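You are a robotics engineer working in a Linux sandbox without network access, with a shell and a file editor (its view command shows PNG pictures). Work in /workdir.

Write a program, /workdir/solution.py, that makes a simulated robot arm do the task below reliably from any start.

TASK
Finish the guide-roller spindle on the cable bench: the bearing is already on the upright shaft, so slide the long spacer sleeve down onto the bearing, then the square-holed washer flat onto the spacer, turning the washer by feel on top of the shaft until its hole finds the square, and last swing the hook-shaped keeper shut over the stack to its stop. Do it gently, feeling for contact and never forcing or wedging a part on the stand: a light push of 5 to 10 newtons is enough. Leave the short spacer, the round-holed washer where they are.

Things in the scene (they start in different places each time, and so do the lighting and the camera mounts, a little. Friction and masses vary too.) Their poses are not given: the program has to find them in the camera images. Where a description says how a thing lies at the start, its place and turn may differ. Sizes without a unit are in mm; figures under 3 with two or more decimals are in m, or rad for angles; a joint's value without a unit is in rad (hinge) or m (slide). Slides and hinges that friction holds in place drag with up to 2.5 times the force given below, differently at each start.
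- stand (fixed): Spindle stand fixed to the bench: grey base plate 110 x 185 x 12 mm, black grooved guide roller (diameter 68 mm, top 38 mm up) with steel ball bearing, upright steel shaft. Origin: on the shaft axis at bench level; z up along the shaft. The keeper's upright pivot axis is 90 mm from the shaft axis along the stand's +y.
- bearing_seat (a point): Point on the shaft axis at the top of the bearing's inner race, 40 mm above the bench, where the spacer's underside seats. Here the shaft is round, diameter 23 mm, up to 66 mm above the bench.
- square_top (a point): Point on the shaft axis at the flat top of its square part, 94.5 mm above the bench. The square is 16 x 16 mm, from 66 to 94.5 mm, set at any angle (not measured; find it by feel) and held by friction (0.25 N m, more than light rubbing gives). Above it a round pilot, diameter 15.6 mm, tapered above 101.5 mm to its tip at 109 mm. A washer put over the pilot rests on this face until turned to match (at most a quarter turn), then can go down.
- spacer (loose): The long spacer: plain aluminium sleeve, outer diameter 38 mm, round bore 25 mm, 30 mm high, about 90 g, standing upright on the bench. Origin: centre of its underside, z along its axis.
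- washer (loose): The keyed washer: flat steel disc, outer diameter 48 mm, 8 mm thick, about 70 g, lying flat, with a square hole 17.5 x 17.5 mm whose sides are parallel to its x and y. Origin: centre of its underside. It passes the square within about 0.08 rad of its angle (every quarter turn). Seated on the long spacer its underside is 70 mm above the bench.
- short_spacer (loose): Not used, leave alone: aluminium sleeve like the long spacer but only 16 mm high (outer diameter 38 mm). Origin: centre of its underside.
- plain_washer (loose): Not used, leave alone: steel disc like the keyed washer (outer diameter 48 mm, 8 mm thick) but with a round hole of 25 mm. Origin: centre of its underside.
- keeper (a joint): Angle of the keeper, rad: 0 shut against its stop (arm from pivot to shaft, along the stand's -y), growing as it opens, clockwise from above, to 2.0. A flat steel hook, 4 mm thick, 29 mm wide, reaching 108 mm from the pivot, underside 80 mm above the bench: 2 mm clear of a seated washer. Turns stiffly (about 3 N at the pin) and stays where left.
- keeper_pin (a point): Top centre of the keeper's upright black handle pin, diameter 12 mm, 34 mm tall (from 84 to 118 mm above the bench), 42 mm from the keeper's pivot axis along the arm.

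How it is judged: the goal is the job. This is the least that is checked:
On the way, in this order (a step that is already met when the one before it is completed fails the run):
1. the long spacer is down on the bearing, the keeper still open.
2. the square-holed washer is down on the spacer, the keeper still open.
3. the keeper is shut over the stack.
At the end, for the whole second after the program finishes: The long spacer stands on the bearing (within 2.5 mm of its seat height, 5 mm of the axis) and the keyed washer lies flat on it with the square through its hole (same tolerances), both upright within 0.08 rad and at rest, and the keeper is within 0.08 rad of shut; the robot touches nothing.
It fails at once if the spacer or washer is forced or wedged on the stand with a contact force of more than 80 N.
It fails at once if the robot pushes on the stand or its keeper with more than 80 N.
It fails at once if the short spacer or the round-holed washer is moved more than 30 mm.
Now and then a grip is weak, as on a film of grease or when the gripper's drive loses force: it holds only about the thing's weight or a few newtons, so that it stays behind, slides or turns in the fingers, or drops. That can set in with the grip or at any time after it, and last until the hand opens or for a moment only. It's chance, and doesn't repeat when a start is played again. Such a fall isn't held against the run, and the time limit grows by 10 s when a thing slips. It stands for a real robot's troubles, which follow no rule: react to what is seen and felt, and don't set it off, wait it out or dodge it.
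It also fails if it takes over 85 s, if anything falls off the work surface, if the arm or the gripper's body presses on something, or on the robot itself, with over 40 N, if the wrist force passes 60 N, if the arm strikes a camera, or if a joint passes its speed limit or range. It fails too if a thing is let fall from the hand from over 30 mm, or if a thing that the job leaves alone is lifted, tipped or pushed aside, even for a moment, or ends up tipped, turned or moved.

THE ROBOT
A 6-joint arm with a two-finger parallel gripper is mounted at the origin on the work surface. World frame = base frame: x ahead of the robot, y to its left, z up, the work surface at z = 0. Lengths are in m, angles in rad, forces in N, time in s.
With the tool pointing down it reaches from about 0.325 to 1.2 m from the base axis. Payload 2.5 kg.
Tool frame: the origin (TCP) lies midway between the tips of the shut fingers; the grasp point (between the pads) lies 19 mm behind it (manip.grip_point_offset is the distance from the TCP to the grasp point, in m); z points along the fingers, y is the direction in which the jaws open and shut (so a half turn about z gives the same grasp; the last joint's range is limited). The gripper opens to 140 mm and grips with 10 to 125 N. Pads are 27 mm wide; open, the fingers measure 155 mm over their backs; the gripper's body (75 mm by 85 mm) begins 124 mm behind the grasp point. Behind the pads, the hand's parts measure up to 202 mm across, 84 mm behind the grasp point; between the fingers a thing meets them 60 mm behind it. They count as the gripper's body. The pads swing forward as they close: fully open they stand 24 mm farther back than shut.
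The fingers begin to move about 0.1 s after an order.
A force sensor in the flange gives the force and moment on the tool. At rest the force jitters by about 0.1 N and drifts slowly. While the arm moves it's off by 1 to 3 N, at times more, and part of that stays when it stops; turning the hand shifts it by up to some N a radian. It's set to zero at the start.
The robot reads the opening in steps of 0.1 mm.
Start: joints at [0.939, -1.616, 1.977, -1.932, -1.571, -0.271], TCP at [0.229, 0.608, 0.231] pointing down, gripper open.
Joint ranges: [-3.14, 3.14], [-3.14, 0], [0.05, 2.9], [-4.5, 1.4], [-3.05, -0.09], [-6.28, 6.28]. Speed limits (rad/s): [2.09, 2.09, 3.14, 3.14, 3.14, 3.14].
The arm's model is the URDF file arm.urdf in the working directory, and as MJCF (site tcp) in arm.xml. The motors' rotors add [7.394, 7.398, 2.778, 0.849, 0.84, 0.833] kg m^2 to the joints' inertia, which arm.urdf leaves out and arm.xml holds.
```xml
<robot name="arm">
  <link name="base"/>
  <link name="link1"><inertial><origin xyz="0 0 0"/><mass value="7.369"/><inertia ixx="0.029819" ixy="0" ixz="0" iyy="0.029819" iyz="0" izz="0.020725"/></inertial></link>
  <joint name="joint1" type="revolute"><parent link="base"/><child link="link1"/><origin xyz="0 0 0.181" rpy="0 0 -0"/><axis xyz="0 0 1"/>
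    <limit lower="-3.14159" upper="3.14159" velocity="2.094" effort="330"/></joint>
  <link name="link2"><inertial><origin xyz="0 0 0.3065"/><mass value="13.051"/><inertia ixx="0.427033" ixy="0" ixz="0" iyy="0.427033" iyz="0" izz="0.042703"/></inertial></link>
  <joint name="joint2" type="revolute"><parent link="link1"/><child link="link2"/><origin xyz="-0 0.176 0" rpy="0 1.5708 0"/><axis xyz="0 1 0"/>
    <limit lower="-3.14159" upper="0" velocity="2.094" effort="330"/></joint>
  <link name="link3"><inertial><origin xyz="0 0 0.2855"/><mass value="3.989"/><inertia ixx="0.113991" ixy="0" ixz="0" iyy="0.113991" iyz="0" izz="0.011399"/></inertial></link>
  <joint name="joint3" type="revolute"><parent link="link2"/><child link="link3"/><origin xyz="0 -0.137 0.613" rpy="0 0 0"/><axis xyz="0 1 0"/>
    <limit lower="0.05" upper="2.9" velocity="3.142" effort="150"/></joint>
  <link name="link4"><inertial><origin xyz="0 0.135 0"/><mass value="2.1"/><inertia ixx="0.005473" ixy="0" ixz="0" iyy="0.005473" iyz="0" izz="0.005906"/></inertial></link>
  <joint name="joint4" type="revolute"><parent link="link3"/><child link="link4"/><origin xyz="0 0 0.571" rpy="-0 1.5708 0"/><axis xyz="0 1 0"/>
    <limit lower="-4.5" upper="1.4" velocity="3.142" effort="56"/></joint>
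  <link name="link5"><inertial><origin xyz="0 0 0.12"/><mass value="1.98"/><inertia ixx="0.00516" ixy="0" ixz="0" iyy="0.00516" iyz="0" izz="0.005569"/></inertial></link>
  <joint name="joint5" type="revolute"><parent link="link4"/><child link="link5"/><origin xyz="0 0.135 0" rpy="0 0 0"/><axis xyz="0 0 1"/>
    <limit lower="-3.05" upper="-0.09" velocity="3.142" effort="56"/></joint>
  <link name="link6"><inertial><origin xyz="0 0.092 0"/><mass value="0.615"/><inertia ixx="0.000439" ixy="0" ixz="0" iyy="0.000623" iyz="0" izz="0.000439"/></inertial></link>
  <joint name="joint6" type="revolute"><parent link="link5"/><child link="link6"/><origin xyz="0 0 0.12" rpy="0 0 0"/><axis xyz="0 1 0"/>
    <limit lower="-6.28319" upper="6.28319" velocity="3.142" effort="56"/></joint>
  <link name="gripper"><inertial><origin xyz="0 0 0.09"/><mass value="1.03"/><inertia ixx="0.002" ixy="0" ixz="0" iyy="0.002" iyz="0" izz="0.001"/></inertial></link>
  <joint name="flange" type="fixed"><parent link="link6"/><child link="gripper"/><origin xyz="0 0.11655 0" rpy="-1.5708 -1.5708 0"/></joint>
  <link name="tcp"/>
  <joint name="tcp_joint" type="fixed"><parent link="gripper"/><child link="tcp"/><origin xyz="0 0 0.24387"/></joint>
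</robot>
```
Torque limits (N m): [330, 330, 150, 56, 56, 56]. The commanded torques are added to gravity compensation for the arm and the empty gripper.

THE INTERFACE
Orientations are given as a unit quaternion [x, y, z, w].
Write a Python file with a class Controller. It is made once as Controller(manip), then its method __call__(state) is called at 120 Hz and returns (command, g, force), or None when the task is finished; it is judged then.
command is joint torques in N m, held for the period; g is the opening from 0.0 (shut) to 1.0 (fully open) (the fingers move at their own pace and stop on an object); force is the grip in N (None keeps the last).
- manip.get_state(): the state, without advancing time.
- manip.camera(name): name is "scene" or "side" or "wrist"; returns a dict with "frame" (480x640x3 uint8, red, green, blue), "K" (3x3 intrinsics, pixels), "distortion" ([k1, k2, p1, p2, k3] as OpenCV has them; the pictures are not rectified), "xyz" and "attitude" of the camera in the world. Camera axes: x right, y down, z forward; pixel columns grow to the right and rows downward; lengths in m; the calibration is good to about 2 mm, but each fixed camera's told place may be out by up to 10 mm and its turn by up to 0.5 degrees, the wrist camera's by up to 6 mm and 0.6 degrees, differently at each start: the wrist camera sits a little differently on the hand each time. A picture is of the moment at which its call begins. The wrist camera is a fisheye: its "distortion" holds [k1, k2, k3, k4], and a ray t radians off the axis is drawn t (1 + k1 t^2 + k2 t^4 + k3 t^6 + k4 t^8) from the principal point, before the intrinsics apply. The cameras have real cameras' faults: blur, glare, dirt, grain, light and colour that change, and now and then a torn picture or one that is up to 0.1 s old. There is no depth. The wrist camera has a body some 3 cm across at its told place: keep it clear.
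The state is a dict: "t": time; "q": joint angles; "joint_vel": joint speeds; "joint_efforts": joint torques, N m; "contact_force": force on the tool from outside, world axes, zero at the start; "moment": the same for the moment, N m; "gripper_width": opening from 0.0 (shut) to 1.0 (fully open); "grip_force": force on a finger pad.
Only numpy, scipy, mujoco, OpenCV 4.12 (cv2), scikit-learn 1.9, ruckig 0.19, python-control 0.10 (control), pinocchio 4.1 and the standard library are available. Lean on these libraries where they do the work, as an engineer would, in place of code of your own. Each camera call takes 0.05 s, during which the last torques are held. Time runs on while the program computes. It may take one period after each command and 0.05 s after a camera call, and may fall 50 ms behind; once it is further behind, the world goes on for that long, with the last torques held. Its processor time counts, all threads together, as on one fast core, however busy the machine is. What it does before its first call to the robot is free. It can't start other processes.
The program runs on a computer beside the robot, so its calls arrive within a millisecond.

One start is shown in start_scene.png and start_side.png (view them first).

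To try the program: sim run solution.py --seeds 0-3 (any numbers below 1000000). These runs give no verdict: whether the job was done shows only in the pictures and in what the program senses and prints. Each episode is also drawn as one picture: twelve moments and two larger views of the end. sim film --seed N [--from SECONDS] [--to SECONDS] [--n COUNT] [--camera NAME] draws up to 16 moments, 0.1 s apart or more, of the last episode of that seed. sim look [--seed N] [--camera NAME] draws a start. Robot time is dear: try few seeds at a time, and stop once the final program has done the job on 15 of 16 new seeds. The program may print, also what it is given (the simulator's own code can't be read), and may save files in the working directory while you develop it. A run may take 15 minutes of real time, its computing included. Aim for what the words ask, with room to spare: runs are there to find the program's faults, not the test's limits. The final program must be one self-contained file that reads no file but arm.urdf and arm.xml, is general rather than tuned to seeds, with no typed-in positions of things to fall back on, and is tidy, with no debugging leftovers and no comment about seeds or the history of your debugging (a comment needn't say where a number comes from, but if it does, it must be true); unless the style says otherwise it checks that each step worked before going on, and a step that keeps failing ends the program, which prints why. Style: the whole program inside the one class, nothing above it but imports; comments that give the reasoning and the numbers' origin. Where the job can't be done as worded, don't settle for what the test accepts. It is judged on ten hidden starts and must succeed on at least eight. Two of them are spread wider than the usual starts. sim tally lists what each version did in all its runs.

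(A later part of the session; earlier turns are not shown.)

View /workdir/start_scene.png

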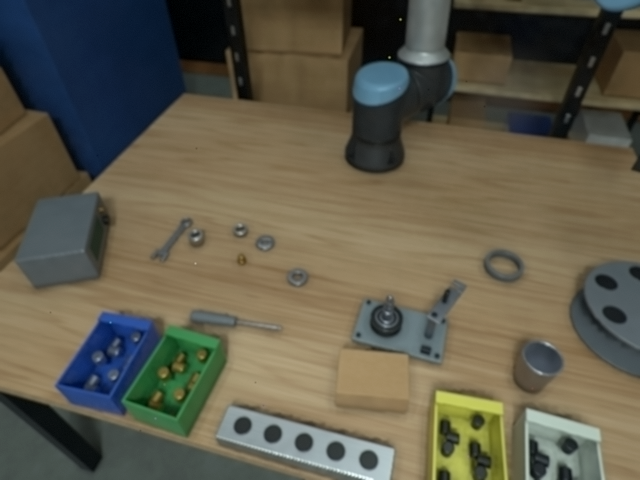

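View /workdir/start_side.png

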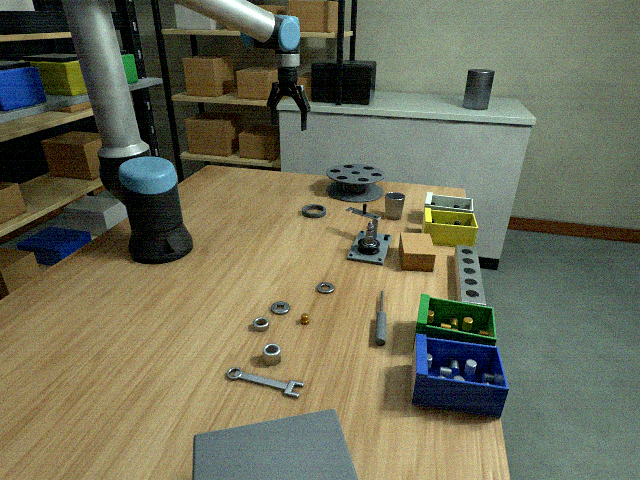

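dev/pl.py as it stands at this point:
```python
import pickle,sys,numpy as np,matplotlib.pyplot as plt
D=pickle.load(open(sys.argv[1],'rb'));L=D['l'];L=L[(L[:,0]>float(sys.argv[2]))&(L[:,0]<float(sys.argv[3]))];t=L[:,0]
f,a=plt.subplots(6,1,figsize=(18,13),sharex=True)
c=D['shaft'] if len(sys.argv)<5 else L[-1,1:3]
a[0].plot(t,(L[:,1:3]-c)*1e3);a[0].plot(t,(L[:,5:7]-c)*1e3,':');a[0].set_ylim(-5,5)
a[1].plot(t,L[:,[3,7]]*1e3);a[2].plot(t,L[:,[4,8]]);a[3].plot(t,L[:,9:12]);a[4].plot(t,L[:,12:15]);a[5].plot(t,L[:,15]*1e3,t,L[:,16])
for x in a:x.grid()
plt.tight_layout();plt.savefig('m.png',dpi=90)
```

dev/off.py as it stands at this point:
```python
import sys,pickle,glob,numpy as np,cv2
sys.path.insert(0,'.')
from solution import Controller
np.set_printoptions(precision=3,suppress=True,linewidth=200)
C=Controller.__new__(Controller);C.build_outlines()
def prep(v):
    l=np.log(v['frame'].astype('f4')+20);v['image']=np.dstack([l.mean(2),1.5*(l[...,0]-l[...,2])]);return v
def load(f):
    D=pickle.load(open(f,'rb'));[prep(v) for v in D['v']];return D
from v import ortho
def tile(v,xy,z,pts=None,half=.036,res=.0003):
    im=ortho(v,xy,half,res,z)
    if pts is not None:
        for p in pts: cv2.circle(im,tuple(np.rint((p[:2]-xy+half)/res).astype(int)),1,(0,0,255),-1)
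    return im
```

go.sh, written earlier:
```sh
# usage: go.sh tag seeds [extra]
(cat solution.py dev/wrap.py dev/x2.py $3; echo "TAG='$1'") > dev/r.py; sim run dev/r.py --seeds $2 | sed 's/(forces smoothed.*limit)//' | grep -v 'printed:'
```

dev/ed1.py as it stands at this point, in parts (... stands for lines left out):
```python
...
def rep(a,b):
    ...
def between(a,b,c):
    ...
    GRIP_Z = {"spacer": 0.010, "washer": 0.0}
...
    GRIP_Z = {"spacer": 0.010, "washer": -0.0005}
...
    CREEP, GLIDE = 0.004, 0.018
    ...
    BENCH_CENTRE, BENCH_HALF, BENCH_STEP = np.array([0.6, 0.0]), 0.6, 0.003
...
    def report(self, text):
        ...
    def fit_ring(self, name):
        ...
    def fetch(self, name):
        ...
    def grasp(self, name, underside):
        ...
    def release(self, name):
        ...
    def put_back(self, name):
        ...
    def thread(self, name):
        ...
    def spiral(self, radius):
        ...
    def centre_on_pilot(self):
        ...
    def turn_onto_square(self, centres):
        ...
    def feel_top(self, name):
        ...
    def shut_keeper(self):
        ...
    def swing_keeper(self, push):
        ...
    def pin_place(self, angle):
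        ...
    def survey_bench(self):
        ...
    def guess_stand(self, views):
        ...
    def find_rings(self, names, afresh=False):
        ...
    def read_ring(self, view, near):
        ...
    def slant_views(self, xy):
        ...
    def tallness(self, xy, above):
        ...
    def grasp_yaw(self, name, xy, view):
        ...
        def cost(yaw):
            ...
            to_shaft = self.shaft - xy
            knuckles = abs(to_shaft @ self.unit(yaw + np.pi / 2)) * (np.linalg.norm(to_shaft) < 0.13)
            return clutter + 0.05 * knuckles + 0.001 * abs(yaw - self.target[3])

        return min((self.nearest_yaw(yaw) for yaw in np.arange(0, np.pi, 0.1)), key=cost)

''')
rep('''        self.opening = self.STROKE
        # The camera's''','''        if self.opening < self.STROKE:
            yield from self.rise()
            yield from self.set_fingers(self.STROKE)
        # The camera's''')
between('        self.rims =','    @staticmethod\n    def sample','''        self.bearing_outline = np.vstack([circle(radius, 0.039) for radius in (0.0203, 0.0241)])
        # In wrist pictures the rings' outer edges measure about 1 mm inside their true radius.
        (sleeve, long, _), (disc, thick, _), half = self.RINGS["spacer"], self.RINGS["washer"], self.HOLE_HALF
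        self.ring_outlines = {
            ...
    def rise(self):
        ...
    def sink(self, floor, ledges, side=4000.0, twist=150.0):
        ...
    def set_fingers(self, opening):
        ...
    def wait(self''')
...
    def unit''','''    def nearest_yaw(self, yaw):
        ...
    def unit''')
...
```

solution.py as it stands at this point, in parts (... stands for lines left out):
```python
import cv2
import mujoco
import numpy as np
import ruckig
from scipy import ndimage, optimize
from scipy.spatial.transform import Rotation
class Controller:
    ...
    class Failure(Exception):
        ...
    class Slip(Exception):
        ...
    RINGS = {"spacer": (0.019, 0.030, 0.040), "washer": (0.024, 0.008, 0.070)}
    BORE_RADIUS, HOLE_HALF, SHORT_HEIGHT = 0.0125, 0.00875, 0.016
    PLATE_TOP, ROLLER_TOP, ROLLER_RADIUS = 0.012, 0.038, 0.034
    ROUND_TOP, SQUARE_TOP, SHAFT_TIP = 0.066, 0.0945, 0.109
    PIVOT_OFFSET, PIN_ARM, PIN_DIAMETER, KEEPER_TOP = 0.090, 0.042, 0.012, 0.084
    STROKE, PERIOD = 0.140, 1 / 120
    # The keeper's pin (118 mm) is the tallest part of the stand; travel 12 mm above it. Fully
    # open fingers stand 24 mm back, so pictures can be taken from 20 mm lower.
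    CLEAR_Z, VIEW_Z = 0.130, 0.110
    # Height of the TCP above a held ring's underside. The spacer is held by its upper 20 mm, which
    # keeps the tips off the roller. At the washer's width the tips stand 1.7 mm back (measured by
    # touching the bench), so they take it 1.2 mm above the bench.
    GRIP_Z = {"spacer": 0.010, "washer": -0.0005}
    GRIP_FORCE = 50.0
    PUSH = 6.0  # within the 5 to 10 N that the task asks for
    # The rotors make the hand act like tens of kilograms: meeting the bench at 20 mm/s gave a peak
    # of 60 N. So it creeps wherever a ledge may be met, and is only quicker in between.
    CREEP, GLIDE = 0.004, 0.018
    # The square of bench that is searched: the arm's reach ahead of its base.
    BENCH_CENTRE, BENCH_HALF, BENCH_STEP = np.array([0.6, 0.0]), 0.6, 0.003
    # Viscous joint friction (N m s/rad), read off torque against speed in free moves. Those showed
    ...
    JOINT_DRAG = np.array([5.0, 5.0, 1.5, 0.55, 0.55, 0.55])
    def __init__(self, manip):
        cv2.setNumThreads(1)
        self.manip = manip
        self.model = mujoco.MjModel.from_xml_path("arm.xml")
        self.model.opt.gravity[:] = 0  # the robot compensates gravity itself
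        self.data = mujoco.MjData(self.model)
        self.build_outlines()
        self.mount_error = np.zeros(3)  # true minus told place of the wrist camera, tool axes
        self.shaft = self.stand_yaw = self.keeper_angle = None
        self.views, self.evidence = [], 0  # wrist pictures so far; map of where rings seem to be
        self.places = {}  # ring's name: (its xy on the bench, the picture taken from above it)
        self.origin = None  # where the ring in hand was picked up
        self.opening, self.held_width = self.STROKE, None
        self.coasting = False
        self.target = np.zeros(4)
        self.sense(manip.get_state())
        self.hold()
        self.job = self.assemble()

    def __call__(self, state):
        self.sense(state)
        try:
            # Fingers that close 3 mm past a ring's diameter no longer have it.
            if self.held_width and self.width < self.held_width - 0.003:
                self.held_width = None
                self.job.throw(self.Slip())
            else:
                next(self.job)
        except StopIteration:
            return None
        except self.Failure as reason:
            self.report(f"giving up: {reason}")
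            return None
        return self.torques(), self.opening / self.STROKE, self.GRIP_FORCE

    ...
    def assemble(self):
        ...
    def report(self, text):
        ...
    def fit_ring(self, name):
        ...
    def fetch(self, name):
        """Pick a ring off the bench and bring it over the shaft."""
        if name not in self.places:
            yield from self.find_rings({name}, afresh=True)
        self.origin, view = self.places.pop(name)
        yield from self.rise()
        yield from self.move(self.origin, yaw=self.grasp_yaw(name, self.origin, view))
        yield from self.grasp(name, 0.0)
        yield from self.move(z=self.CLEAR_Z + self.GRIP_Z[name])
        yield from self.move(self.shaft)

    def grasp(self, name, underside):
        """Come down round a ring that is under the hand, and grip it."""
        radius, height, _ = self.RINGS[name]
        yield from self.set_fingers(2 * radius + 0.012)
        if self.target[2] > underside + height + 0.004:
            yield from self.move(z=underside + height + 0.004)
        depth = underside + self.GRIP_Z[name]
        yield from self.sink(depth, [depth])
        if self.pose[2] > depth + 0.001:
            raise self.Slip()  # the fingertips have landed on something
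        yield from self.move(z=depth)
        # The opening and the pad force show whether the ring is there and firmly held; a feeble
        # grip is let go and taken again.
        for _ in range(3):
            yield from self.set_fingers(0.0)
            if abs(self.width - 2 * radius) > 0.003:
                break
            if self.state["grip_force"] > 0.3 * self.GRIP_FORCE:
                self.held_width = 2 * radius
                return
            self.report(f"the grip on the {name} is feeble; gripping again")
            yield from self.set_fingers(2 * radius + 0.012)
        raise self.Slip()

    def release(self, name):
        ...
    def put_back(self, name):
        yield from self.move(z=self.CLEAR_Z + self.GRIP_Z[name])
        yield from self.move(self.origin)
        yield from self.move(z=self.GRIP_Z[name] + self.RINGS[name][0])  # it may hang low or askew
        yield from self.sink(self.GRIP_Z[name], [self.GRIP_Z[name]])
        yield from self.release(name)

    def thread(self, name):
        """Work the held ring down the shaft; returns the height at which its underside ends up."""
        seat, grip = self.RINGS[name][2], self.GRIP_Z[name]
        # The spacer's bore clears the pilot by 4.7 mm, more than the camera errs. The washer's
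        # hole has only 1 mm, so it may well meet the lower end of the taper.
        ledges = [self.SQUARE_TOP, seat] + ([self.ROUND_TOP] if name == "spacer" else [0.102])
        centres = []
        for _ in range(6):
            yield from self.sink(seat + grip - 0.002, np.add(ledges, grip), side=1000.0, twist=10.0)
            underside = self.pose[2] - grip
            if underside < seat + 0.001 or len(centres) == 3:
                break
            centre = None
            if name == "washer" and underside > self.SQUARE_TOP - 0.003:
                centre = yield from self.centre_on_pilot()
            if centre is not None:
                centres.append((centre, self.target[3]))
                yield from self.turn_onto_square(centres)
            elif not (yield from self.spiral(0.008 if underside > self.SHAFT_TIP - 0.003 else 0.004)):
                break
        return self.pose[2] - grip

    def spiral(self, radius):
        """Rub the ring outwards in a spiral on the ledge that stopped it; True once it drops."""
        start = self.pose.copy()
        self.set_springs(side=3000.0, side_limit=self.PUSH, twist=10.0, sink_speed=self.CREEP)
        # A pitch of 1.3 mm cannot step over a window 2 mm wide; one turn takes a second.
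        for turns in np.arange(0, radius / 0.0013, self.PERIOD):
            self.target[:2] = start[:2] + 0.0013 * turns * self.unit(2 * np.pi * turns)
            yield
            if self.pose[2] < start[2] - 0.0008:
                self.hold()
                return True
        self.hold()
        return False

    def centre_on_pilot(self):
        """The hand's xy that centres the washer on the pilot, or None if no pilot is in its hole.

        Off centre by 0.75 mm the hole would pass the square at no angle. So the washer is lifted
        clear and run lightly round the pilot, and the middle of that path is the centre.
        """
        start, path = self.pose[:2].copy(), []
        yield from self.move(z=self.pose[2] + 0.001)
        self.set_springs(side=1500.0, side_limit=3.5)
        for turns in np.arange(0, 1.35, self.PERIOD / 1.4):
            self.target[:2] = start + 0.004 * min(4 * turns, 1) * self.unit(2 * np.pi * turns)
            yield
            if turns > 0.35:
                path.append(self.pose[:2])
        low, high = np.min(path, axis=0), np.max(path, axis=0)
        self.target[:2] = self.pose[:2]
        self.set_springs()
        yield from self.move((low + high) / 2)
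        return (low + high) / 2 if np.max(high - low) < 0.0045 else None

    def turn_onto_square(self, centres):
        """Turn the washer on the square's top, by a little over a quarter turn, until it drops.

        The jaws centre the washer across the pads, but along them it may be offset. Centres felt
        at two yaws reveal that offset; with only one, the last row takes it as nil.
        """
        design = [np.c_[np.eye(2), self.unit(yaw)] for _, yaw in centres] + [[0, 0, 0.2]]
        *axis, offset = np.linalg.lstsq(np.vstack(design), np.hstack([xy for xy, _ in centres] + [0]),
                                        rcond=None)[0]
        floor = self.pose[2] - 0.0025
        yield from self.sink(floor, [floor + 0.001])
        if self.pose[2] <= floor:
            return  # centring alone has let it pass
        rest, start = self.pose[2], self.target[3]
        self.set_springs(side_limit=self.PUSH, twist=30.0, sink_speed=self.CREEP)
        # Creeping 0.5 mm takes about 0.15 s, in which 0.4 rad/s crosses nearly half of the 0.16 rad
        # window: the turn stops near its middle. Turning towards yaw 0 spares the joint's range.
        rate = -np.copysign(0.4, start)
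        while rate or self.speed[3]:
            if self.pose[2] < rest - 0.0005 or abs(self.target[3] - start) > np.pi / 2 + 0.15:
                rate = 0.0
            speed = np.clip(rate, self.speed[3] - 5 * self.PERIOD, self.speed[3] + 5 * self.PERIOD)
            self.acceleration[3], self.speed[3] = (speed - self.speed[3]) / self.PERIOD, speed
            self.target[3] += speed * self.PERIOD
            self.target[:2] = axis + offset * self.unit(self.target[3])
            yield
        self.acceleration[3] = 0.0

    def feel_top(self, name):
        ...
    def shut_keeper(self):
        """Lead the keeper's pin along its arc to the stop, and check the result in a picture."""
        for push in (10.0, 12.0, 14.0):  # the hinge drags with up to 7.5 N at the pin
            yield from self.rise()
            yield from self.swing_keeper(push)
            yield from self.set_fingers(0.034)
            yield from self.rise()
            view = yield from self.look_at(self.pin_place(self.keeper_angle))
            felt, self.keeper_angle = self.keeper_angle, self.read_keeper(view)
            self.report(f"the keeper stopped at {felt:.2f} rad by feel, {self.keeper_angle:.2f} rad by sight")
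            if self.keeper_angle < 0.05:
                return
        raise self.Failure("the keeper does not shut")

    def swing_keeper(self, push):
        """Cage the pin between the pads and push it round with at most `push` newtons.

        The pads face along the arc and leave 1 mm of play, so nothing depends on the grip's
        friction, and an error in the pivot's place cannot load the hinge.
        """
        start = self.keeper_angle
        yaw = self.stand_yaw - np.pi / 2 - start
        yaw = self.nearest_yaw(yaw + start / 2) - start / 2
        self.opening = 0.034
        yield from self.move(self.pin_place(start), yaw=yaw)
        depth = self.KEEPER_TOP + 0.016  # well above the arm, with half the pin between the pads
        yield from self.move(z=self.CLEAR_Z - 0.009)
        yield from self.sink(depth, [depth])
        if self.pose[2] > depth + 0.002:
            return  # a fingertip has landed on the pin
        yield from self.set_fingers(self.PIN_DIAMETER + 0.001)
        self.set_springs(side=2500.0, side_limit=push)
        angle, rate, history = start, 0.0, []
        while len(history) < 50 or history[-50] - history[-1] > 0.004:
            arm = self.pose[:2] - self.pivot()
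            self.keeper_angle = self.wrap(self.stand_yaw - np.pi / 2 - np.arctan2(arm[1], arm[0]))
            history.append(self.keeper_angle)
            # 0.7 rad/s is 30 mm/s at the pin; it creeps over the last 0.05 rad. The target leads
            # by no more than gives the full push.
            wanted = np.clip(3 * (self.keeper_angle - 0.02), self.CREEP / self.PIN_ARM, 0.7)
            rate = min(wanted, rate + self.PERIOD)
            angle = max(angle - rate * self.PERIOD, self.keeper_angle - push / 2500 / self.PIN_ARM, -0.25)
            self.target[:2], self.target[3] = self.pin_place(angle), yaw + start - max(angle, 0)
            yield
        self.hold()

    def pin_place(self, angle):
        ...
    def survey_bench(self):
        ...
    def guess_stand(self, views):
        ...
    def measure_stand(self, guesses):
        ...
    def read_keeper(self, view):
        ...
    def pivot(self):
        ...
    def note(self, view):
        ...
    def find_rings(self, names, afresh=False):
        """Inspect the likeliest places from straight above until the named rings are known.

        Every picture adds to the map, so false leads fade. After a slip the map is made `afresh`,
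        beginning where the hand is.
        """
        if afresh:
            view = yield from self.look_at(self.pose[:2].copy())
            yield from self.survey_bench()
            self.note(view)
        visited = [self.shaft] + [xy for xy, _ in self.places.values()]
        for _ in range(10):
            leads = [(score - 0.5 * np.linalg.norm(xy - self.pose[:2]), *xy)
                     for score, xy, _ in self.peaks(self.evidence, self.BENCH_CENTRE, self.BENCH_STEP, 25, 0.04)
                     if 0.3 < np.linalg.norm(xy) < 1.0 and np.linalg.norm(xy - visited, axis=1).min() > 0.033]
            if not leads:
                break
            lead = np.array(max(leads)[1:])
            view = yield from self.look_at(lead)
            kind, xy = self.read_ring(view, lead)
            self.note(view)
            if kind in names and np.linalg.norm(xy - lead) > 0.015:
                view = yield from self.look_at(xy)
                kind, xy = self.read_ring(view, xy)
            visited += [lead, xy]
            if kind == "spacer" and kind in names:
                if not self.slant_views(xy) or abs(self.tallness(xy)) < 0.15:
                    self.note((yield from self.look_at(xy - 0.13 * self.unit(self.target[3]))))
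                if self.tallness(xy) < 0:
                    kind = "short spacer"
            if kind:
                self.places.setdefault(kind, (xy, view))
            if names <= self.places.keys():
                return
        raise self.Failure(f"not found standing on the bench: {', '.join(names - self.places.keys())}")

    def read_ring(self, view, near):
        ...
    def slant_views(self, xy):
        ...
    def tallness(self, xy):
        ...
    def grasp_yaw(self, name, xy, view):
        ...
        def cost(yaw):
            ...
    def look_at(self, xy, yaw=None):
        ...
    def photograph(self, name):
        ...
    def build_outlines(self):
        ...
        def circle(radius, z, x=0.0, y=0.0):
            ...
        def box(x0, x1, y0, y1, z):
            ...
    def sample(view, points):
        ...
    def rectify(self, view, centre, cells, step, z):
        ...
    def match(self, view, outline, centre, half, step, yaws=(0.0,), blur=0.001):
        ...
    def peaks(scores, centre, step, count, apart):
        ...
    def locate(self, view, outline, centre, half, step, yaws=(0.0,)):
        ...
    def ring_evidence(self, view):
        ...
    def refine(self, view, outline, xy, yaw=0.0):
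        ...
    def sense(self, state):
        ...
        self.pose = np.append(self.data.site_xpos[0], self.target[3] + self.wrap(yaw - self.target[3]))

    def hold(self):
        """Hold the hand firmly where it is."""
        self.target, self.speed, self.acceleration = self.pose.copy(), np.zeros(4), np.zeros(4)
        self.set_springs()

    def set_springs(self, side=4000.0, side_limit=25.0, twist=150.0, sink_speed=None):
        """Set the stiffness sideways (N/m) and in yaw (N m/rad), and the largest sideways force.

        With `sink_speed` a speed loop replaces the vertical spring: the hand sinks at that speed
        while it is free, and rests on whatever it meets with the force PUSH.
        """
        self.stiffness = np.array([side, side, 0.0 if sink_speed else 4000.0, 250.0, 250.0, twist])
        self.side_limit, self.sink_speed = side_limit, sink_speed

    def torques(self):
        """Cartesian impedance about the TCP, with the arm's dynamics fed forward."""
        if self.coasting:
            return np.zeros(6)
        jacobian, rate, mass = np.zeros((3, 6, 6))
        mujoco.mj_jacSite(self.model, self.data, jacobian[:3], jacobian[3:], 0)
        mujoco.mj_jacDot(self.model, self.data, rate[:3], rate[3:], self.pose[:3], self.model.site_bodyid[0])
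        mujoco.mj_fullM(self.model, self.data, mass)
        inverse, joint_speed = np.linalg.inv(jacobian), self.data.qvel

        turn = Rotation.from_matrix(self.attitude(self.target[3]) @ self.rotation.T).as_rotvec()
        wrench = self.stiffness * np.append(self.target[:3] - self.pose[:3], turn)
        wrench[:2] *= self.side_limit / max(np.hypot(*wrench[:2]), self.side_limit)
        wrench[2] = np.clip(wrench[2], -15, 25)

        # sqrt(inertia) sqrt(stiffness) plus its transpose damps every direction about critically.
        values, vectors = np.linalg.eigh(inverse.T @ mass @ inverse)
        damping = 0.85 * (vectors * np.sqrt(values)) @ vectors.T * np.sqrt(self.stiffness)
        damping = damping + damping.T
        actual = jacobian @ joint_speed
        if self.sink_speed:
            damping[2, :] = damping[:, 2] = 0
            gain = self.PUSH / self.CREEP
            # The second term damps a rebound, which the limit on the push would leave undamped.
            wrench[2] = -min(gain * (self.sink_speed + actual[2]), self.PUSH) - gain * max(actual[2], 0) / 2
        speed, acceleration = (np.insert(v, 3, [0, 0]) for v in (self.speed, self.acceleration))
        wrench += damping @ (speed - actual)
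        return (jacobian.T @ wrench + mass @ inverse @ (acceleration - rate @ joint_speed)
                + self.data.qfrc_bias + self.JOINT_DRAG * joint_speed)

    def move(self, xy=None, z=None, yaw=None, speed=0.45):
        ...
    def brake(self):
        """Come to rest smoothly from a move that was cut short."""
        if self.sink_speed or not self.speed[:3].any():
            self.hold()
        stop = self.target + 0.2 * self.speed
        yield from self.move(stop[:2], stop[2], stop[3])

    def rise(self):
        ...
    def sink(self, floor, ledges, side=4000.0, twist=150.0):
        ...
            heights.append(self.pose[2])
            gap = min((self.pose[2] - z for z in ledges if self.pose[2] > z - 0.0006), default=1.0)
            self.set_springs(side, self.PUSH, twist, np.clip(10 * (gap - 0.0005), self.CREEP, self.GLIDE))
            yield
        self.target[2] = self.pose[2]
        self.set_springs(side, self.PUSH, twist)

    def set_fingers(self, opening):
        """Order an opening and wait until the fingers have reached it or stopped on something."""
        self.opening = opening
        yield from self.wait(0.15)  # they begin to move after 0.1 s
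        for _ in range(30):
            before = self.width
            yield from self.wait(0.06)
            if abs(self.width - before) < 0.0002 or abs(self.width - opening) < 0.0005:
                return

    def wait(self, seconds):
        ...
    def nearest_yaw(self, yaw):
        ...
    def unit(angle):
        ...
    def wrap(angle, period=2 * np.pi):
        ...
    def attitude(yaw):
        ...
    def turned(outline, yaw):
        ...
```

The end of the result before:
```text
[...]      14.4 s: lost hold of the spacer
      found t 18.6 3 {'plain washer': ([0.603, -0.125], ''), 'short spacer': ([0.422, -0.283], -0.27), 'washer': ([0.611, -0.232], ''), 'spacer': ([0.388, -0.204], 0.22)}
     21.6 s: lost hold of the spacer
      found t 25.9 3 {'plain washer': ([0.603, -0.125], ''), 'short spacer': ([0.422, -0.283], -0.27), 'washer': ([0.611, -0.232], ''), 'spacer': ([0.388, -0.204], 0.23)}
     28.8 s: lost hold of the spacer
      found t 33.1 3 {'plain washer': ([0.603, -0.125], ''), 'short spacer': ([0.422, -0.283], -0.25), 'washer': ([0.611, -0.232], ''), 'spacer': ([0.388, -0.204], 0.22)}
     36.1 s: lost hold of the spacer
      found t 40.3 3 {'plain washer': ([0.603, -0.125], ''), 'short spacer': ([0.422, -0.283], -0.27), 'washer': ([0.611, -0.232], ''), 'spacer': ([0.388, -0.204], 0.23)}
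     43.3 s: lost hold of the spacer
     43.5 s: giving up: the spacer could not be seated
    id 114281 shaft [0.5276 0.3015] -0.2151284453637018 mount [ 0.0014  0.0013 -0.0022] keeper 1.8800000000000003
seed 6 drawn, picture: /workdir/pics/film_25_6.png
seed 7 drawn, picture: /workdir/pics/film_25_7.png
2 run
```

```bash
cd /workdir; python dev/pl.py data/d_115224.pkl 12.5 16.5 1
```

View /workdir/m.png

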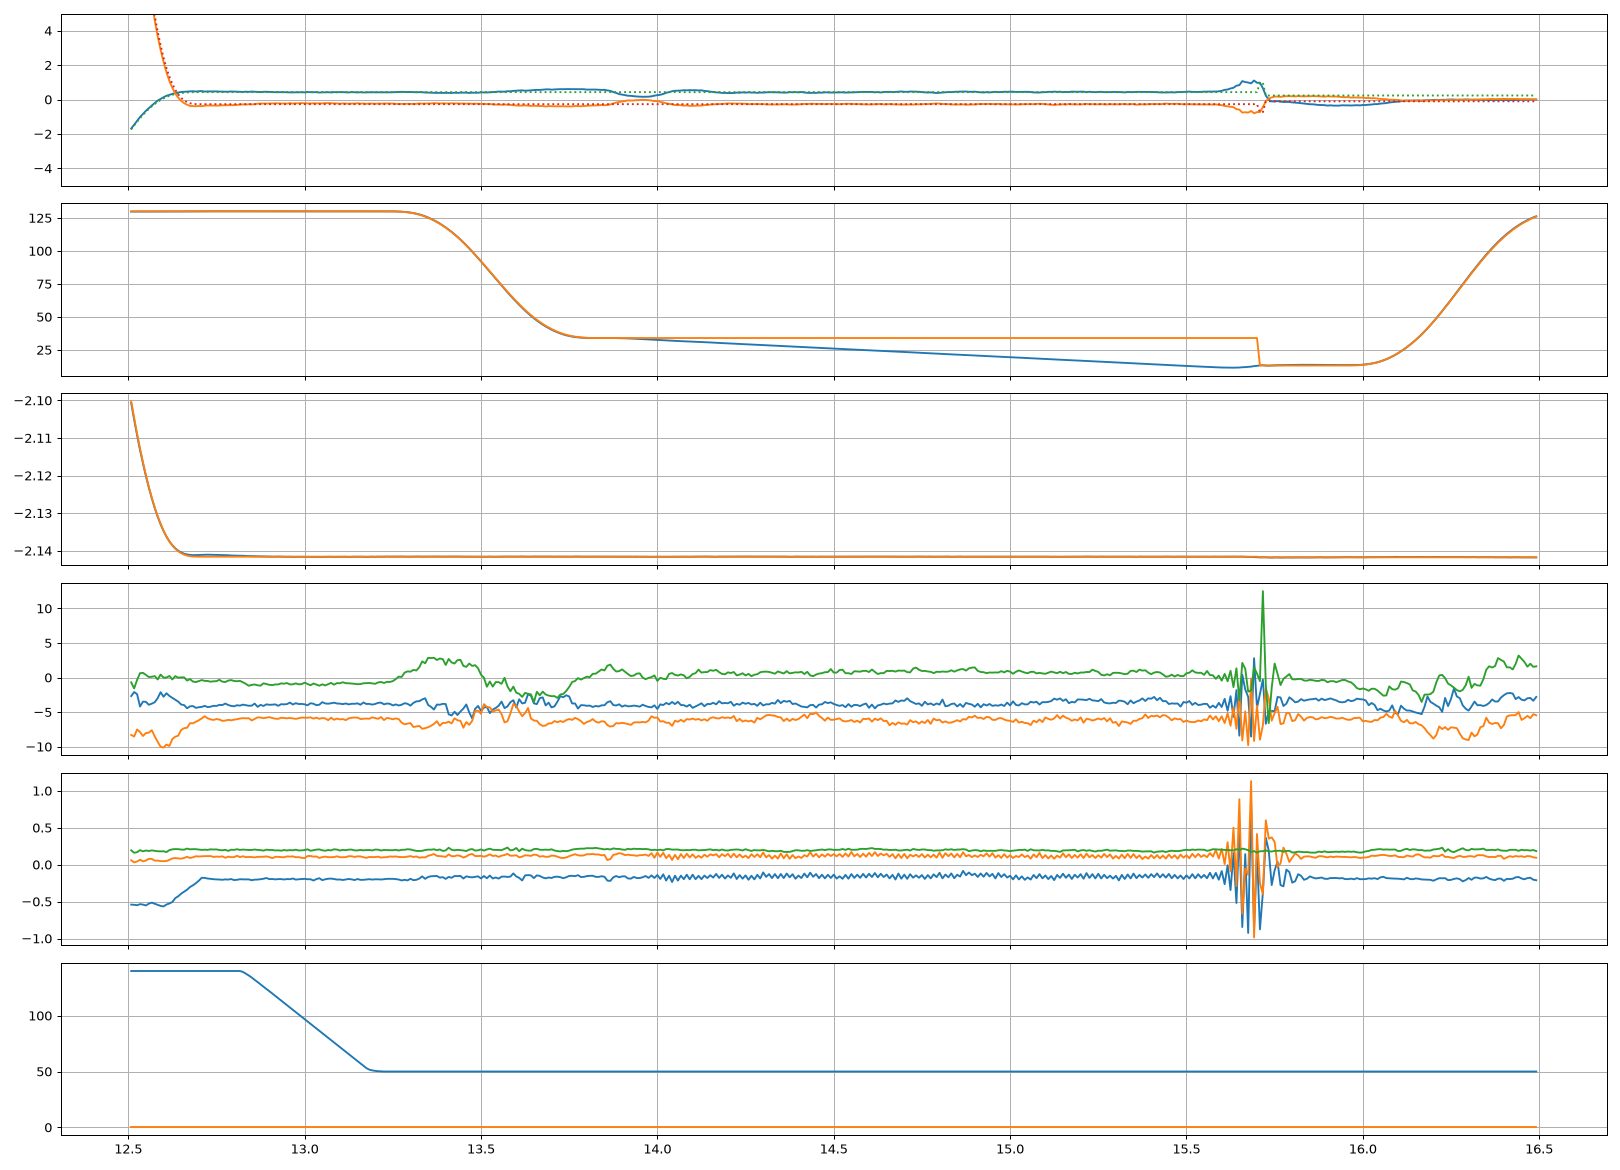

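```bash
cd /workdir; cat > dev/dyn.py <<'E'
from off import *
import mujoco
from scipy.spatial.transform import Rotation as Ro
m=mujoco.MjModel.from_xml_path('arm.xml');d=mujoco.MjData(m)
for p in ([.35,0,0],[.57,-.2,.02],[.7,.3,.1]):
    d.qpos[:]=[0,-1.6,2,-1.9,-1.57,0];J=np.zeros((6,6))
    for i in range(80):
        mujoco.mj_forward(m,d);mujoco.mj_jacSite(m,d,J[:3],J[3:],0)
        d.qpos+=.3*np.linalg.solve(J,np.r_[p-d.site_xpos[0],Ro.from_matrix(C.attitude(0)@d.site_xmat[0].reshape(3,3).T).as_rotvec()])
    M=np.zeros((6,6));mujoco.mj_fullM(m,d,M);Li=J@np.linalg.solve(M,J.T);L=np.linalg.inv(Li);print(L,1/np.diag(Li))
    w,V=np.linalg.eigh(L);D=.85*(V*w**.5)@V.T*np.sqrt([4000,4000,4000,250,250,150]);D=D+D.T;print('eig D dt',np.linalg.eigvals(Li@D)/120)
L=pickle.load(open('data/c_115416.pkl','rb'))['l'];L=L[(L[:,0]>13.4)&(L[:,0]<14.45)][::4];print(np.c_[L[1:,0],L[1:,3]*1e3,np.diff(L[:,3])*30e3,L[1:,11]])
E
python dev/dyn.py
```

```text
[[140.1    34.789 -82.296 -18.237  40.281  -1.364]
 [ 34.789  78.344   5.219 -27.656  13.082  -2.38 ]
 [-82.296   5.219  89.485   4.871 -17.877   0.   ]
 [-18.237 -27.656   4.871  11.159  -5.89    0.858]
 [ 40.281  13.082 -17.877  -5.89   13.268  -0.491]
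 [ -1.364  -2.38    0.      0.858  -0.491   0.835]] [ 5.38   5.945 15.41   0.886  0.868  0.761]
eig D dt [0.477 0.392 0.015 0.049 0.115 0.199]
[[ 43.339   0.451 -17.015  -1.252  13.856  -0.848]
 [  0.451  27.841   7.985  -9.241   0.882  -1.164]
 [-17.015   7.985  35.695   0.529  -1.457   0.   ]
 [ -1.252  -9.241   0.529   4.268  -0.263   0.419]
 [ 13.856   0.882  -1.457  -0.263   5.87   -0.306]
 [ -0.848  -1.164   0.      0.419  -0.306   0.835]] [ 5.304  5.312 13.834  0.89   0.887  0.77 ]
eig D dt [0.478 0.409 0.199 0.14  0.055 0.073]
[[35.673  8.257 -8.307 -2.865 11.956  0.195]
 [ 8.257 25.924 -2.559 -9.047  2.823 -1.106]
 [-8.307 -2.559 20.836  0.298  0.552  0.   ]
 [-2.865 -9.047  0.298  4.07  -1.085  0.399]
 [11.956  2.823  0.552 -1.085  5.493  0.07 ]
 [ 0.195 -1.106  0.     0.399  0.07   0.835]] [ 5.262  5.522 11.248  0.894  0.896  0.778]
eig D dt [0.465 0.419 0.054 0.085 0.198 0.178]
[[ 13.442   6.015  -0.344   0.497]
 [ 13.475   5.886  -3.854   0.62 ]
 [ 13.508   5.706  -5.396   1.117]
 [ 13.542   5.474  -6.966   0.69 ]
 [ 13.575   5.183  -8.739   0.495]
 [ 13.608   4.856  -9.813   0.264]
 [ 13.642   4.47  -11.566  -0.014]
 [ 13.675   4.071 -11.976   0.539]
 [ 13.708   3.628 -13.292   0.107]
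 [ 13.742   3.16  -14.055   0.562]
 [ 13.775   2.662 -14.938  -0.052]
 [ 13.808   2.131 -15.918  -0.243]
 [ 13.842   1.604 -15.808  -0.579]
 [ 13.875   1.051 -16.579   0.12 ]
 [ 13.908   0.468 -17.492  -0.188]
 [ 13.942  -0.108 -17.296  -0.259]
 [ 13.975  -0.718 -18.3     0.549]
 [ 14.008  -1.341 -18.684   0.205]
 [ 14.042  -1.958 -18.511   0.89 ]
 [ 14.075  -2.606 -19.45    0.631]
 [ 14.108  -3.262 -19.668   0.661]
 [ 14.142  -3.943 -20.426   0.721]
 [ 14.175  -4.486 -16.309  38.867]
 [ 14.208  -4.518  -0.942  49.183]
 [ 14.242  -4.295   6.673   1.098]
 [ 14.275  -4.128   5.034   0.799]
 [ 14.308  -4.04    2.627   0.439]
 [ 14.342  -4.049  -0.278   0.713]
 [ 14.375  -4.175  -3.764   0.545]
 [ 14.408  -4.358  -5.5     9.743]
 [ 14.442  -4.456  -2.938  21.654]]
```

```bash
cd /workdir; cat dev/edlib.py - > dev/ed3.py <<'E'
between('    def set_springs','    def torques','''    def set_springs(self, side=SPRING, side_limit=25.0, twist=150.0):
        """Set the stiffness sideways (N/m) and in yaw (N m/rad), and the largest sideways force."""
        self.stiffness = np.array([side, side, self.SPRING, 400.0, 400.0, twist])
        self.side_limit = side_limit

''')
between('        damping = damping + damping.T','        return (jacobian.T','''        speed, acceleration = (np.insert(v, 3, [0, 0]) for v in (self.speed, self.acceleration))
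        wrench += (damping + damping.T) @ (speed - jacobian @ joint_speed)
''')
rep('''    GRIP_FORCE = 50.0
''','''    GRIP_FORCE, SPRING = 50.0, 4000.0
''')
rep('if self.sink_speed or not self.speed[:3].any():','if np.linalg.norm(self.speed[:3]) < 2 * self.GLIDE:')
between('    def sink(','    def set_fingers','''    def press(self, speed):
        """One period of sinking at `speed`; True while something bears the push.

        The target never leads the hand by more than the 1.5 mm at which the spring gives PUSH.
        """
        slack = self.PUSH / self.SPRING - (self.pose[2] - self.target[2])
        change = np.clip((-min(speed, 20 * slack) - self.speed[2]) / self.PERIOD, -0.15, 0.15)
        self.acceleration[2] = change if slack > 0.001 else 0.0  # nothing is fed forward in contact
        self.speed[2] += change * self.PERIOD
        self.target[2] += self.speed[2] * self.PERIOD
        return slack < 0.0003

    def sink(self, floor, ledges=(), side=SPRING, twist=150.0):
        """Lower the TCP to `floor`, or until it rests on something; creep past the `ledges`."""
        self.set_springs(side, self.PUSH, twist)
        heights = []
        while self.pose[2] > floor:
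            gap = min(self.pose[2] - z for z in (floor, *ledges) if self.pose[2] > z - 0.0005)
            heights.append(self.pose[2])
            loaded = self.press(np.clip(8 * (gap - 0.0004), self.CREEP, self.GLIDE))
            # At rest means under 0.15 mm in 0.25 s, far below creeping speed.
            if loaded and len(heights) > 30 and heights[-30] - heights[-1] < 0.00015:
                break
            yield
        self.speed[2] = self.acceleration[2] = 0.0

''')
rep('''        self.set_springs(side=3000.0, side_limit=self.PUSH, twist=10.0, sink_speed=self.CREEP)
''','''        self.set_springs(side_limit=self.PUSH, twist=10.0)
''')
rep('''self.unit(2 * np.pi * turns)
            yield
            if self.pose[2]''','''self.unit(2 * np.pi * turns)
            self.press(self.CREEP)
            yield
            if self.pose[2]''')
rep('twist=30.0, sink_speed=self.CREEP)','twist=30.0)')
rep('''self.unit(self.target[3])
            yield
''','''self.unit(self.target[3])
            self.press(self.CREEP)
            yield
''')
s=s.replace('self.sink(depth, [depth])','self.sink(depth)').replace('self.sink(self.GRIP_Z[name], [self.GRIP_Z[name]])','self.sink(self.GRIP_Z[name])')
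rep('[floor + 0.001]','[floor + 0.0015]')
rep('''        yield from self.rise()
        yield from self.move(self.origin, yaw''','''        yield from self.move(self.origin, self.CLEAR_Z, yaw''')
rep('''        self.origin, view = self.places.pop(name)
''','''        self.origin, view = self.places.pop(name)
        yield from self.rise()
''')
rep('self.move(self.origin, self.CLEAR_Z, yaw','self.move(self.origin, yaw')
open('solution.py','w').write(s)
E
python dev/ed3.py; bash dev/go.sh d 6
```

```text
seed 6: ran (57.78 s, 4.3 s of it while the program computed)
  peaks : {'wrist_N': 11.54, 'joint_speed': 0.59}
      found t 11.4 5 {'plain washer': ([0.609, -0.285], ''), 'spacer': ([0.57, -0.219], 0.32), 'short spacer': ([0.492, -0.272], -0.31), 'washer': ([0.55, -0.139], '')}
     24.3 s: the spacer is seated, underside at 40.3 mm
     27.9 s: lost hold of the washer
      found t 31.2 2 {'plain washer': ([0.609, -0.285], ''), 'short spacer': ([0.492, -0.272], -0.36), 'washer': ([0.55, -0.139], '')}
     35.0 s: lost hold of the washer
      found t 38.3 2 {'plain washer': ([0.609, -0.285], ''), 'short spacer': ([0.492, -0.272], -0.35), 'washer': ([0.549, -0.139], '')}
     42.1 s: lost hold of the washer
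      found t 45.4 2 {'plain washer': ([0.609, -0.285], ''), 'short spacer': ([0.492, -0.272], -0.4), 'washer': ([0.549, -0.139], '')}
     49.2 s: lost hold of the washer
      found t 52.5 2 {'plain washer': ([0.609, -0.285], ''), 'short spacer': ([0.492, -0.272], -0.39), 'washer': ([0.549, -0.139], '')}
     56.3 s: lost hold of the washer
     56.5 s: giving up: the washer could not be seated
    id 115224 shaft [0.6301 0.0168] -0.09034131473909804 mount [ 0.0011 -0.0015  0.0002] keeper 1.7400000000000002
seed 6 drawn, picture: /workdir/pics/film_26_6.png
1 run
```

```bash
cd /workdir; python dev/pl.py data/d_115224.pkl 13 29; python -c "
import pickle,numpy as np
np.set_printoptions(precision=2,suppress=True)
L=pickle.load(open('data/d_115224.pkl','rb'))['l'];L=L[(L[:,0]>27.1)&(L[:,0]<28)][::3];print(np.c_[L[:,0],L[:,[3,7,15]]*1e3,L[:,[16,11]]])"
```

View /workdir/m.png

```text
[[27.11  2.66  2.66 60.05  0.    0.51]
 [27.13  2.21  2.21 60.05  0.    0.49]
 [27.16  1.75  1.81 60.05  0.    0.16]
 [27.18  1.42  1.48 60.05  0.    0.86]
 [27.21  1.15  1.22 60.05  0.    0.64]
 [27.23  0.92  1.   60.05  0.    0.84]
 [27.26  0.77  0.81 60.05  0.    1.21]
 [27.28  0.62  0.66 60.05  0.    0.95]
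 [27.31  0.49  0.54 60.05  0.    1.25]
 [27.33  0.38  0.43 60.05  0.    1.33]
 [27.36  0.31  0.33 60.05  0.    1.2 ]
 [27.38  0.22  0.23 60.05  0.    1.15]
 [27.41  0.12  0.13 60.05  0.    1.15]
 [27.43  0.02  0.03 60.05  0.    0.79]
 [27.46 -0.07 -0.07 60.05  0.    0.98]
 [27.48 -0.17 -0.17 60.05  0.    0.84]
 [27.51 -0.27 -0.27 60.05  0.    0.49]
 [27.53 -0.38 -0.37 60.05  0.    0.72]
 [27.56 -0.46 -0.47 60.05  0.    1.07]
 [27.58 -0.56 -0.5  60.05  0.    0.55]
 [27.61 -0.61 -0.5  60.05  0.    0.9 ]
 [27.63 -0.66 -0.5  60.05  0.    0.9 ]
 [27.66 -0.65 -0.5  60.05  0.    0.99]
 [27.68 -0.67 -0.5  60.05  0.    0.9 ]
 [27.71 -0.66 -0.5  60.05  0.    0.87]
 [27.73 -0.65 -0.5  57.68  0.    0.85]
 [27.76 -0.63 -0.5  52.12  0.    0.53]
 [27.78 -0.59 -0.5  46.15 14.5  13.52]
 [27.81 -0.06 -0.5  43.65 49.33  6.12]
 [27.83  0.   -0.5  43.65 49.38  0.66]
 [27.86  0.02 -0.5  43.65 49.38 -0.24]
 [27.88  0.02  0.02 43.65 49.39  0.08]
 [27.91  0.04  0.03 43.65 49.41 -0.38]
 [27.93  0.04  0.03 43.65 49.41 -0.53]
 [27.96  0.06  0.03 43.65 49.42 -0.36]
 [27.98  0.03  0.03 43.65 49.44 -0.01]]
```

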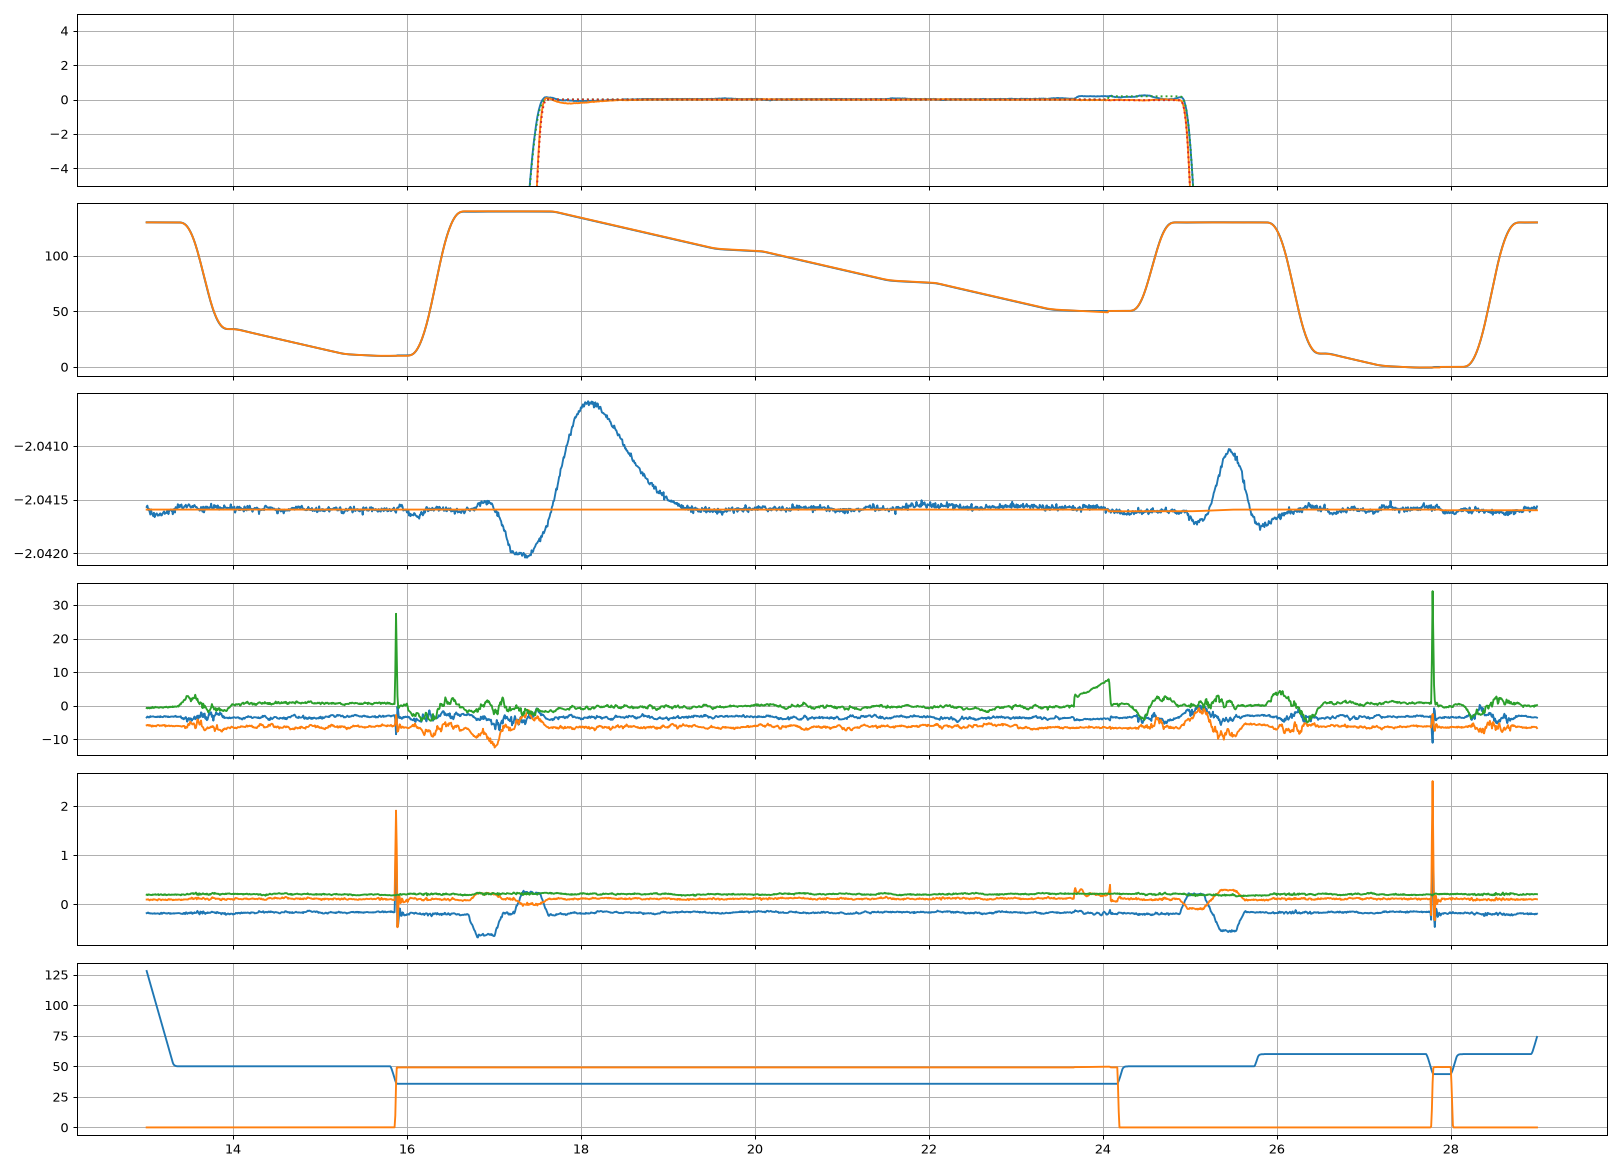

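```bash
cd /workdir; cat dev/edlib.py - > dev/ed4.py <<'E'
rep('GRIP_FORCE, SPRING = 50.0','GRIP_FORCE, SPRING = 30.0')
between('        # The opening and the pad force show','            self.report(f"the grip on','''        # The opening and the pad force show whether the ring is there and firmly held; a feeble
        # grip is let go and taken again. The fingers flex: they read up to 4 mm under size at 50 N.
        for _ in range(3):
            yield from self.set_fingers(0.0)
            if not -0.006 < self.width - 2 * radius < 0.002:
                break
            if self.state["grip_force"] > 0.5 * self.GRIP_FORCE:
                self.held_width, self.held_z = self.width, self.pose[2] - underside
                return
''')
rep('''self.RINGS[name][2], self.GRIP_Z[name]''','''self.RINGS[name][2], self.held_z''')
rep('''        self.opening, self.held_width = self.STROKE, None
''','''        self.opening = self.STROKE
        self.held_width = self.held_z = None  # opening, and TCP above the underside, when gripped
''')
rep("close 3 mm past a ring's diameter no longer have it","close 3 mm further than when they gripped have lost the ring")
open('solution.py','w').write(s)
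E
python dev/ed4.py; bash dev/go.sh d 6-8
```

```text
seed 6: ran (59.93 s, 3.46 s of it while the program computed)
  peaks : {'wrist_N': 11.4, 'joint_speed': 0.59}
      found t 11.6 5 {'plain washer': ([0.609, -0.285], ''), 'spacer': ([0.57, -0.219], 0.32), 'short spacer': ([0.492, -0.272], -0.31), 'washer': ([0.55, -0.139], '')}
     24.5 s: the spacer is seated, underside at 39.9 mm
      probe t 35.0 [ 0.1498 -0.3191] yaw -2.14 span [2.3093 2.4071]
      turned 0.45 z 0.0928
     38.9 s: the washer is seated, underside at 69.9 mm
     45.2 s: the keeper stopped at 1.74 rad by feel, 1.74 rad by sight
     58.2 s: the keeper stopped at -0.04 rad by feel, 0.00 rad by sight
     58.2 s: the spindle is finished
    id 115224 shaft [0.6301 0.0168] -0.09173170596171801 mount [ 0.0011 -0.0015  0.0002] keeper 1.3877787807814457e-17
seed 7: ran (71.87 s, 3.15 s of it while the program computed)
  peaks : {'wrist_N': 14.07, 'joint_speed': 0.65}
      found t 11.7 5 {'plain washer': ([0.603, -0.126], ''), 'spacer': ([0.388, -0.204], 0.31), 'short spacer': ([0.422, -0.283], -0.43), 'washer': ([0.61, -0.232], '')}
      spiral t 27.7 z 0.0528 False [ 1.0687 -0.3063]
     27.9 s: the spacer seemed to stop at 42.7 mm
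     34.0 s: by touch the spacer's underside would be at 39.7 mm
      probe t 46.4 [0.1392 0.2033] yaw -2.84 span [2.5552 3.0794]
      turned 0.08 z 0.0924
     49.3 s: the washer is seated, underside at 69.9 mm
     70.2 s: the keeper stopped at -0.02 rad by feel, 0.00 rad by sight
     70.2 s: the spindle is finished
    id 114281 shaft [0.5276 0.3015] -0.2159217741299171 mount [ 0.0015  0.0014 -0.0021] keeper 0.0
seed 8: ran (56.91 s, 2.98 s of it while the program computed)
  peaks : {'wrist_N': 10.11, 'joint_speed': 0.59}
      found t 11.4 5 {'spacer': ([0.463, -0.085], 0.51), 'short spacer': ([0.547, -0.334], -0.34), 'plain washer': ([0.461, -0.317], ''), 'washer': ([0.601, -0.236], '')}
     24.3 s: the spacer is seated, underside at 39.9 mm
      probe t 35.6 [-0.0595 -0.5519] yaw -1.74 span [2.4126 2.6047]
      turned 0.43 z 0.0929
     39.8 s: the washer is seated, underside at 69.9 mm
     55.1 s: the keeper stopped at -0.02 rad by feel, 0.00 rad by sight
     55.1 s: the spindle is finished
    id 118524 shaft [0.5196 0.1109] 0.23057307292117296 mount [ 0.0021  0.0005 -0.0036] keeper 0.0
seed 6 drawn, picture: /workdir/pics/film_29_6.png
seed 7 drawn, picture: /workdir/pics/film_29_7.png
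seed 8 drawn, picture: /workdir/pics/film_29_8.png
3 run
```

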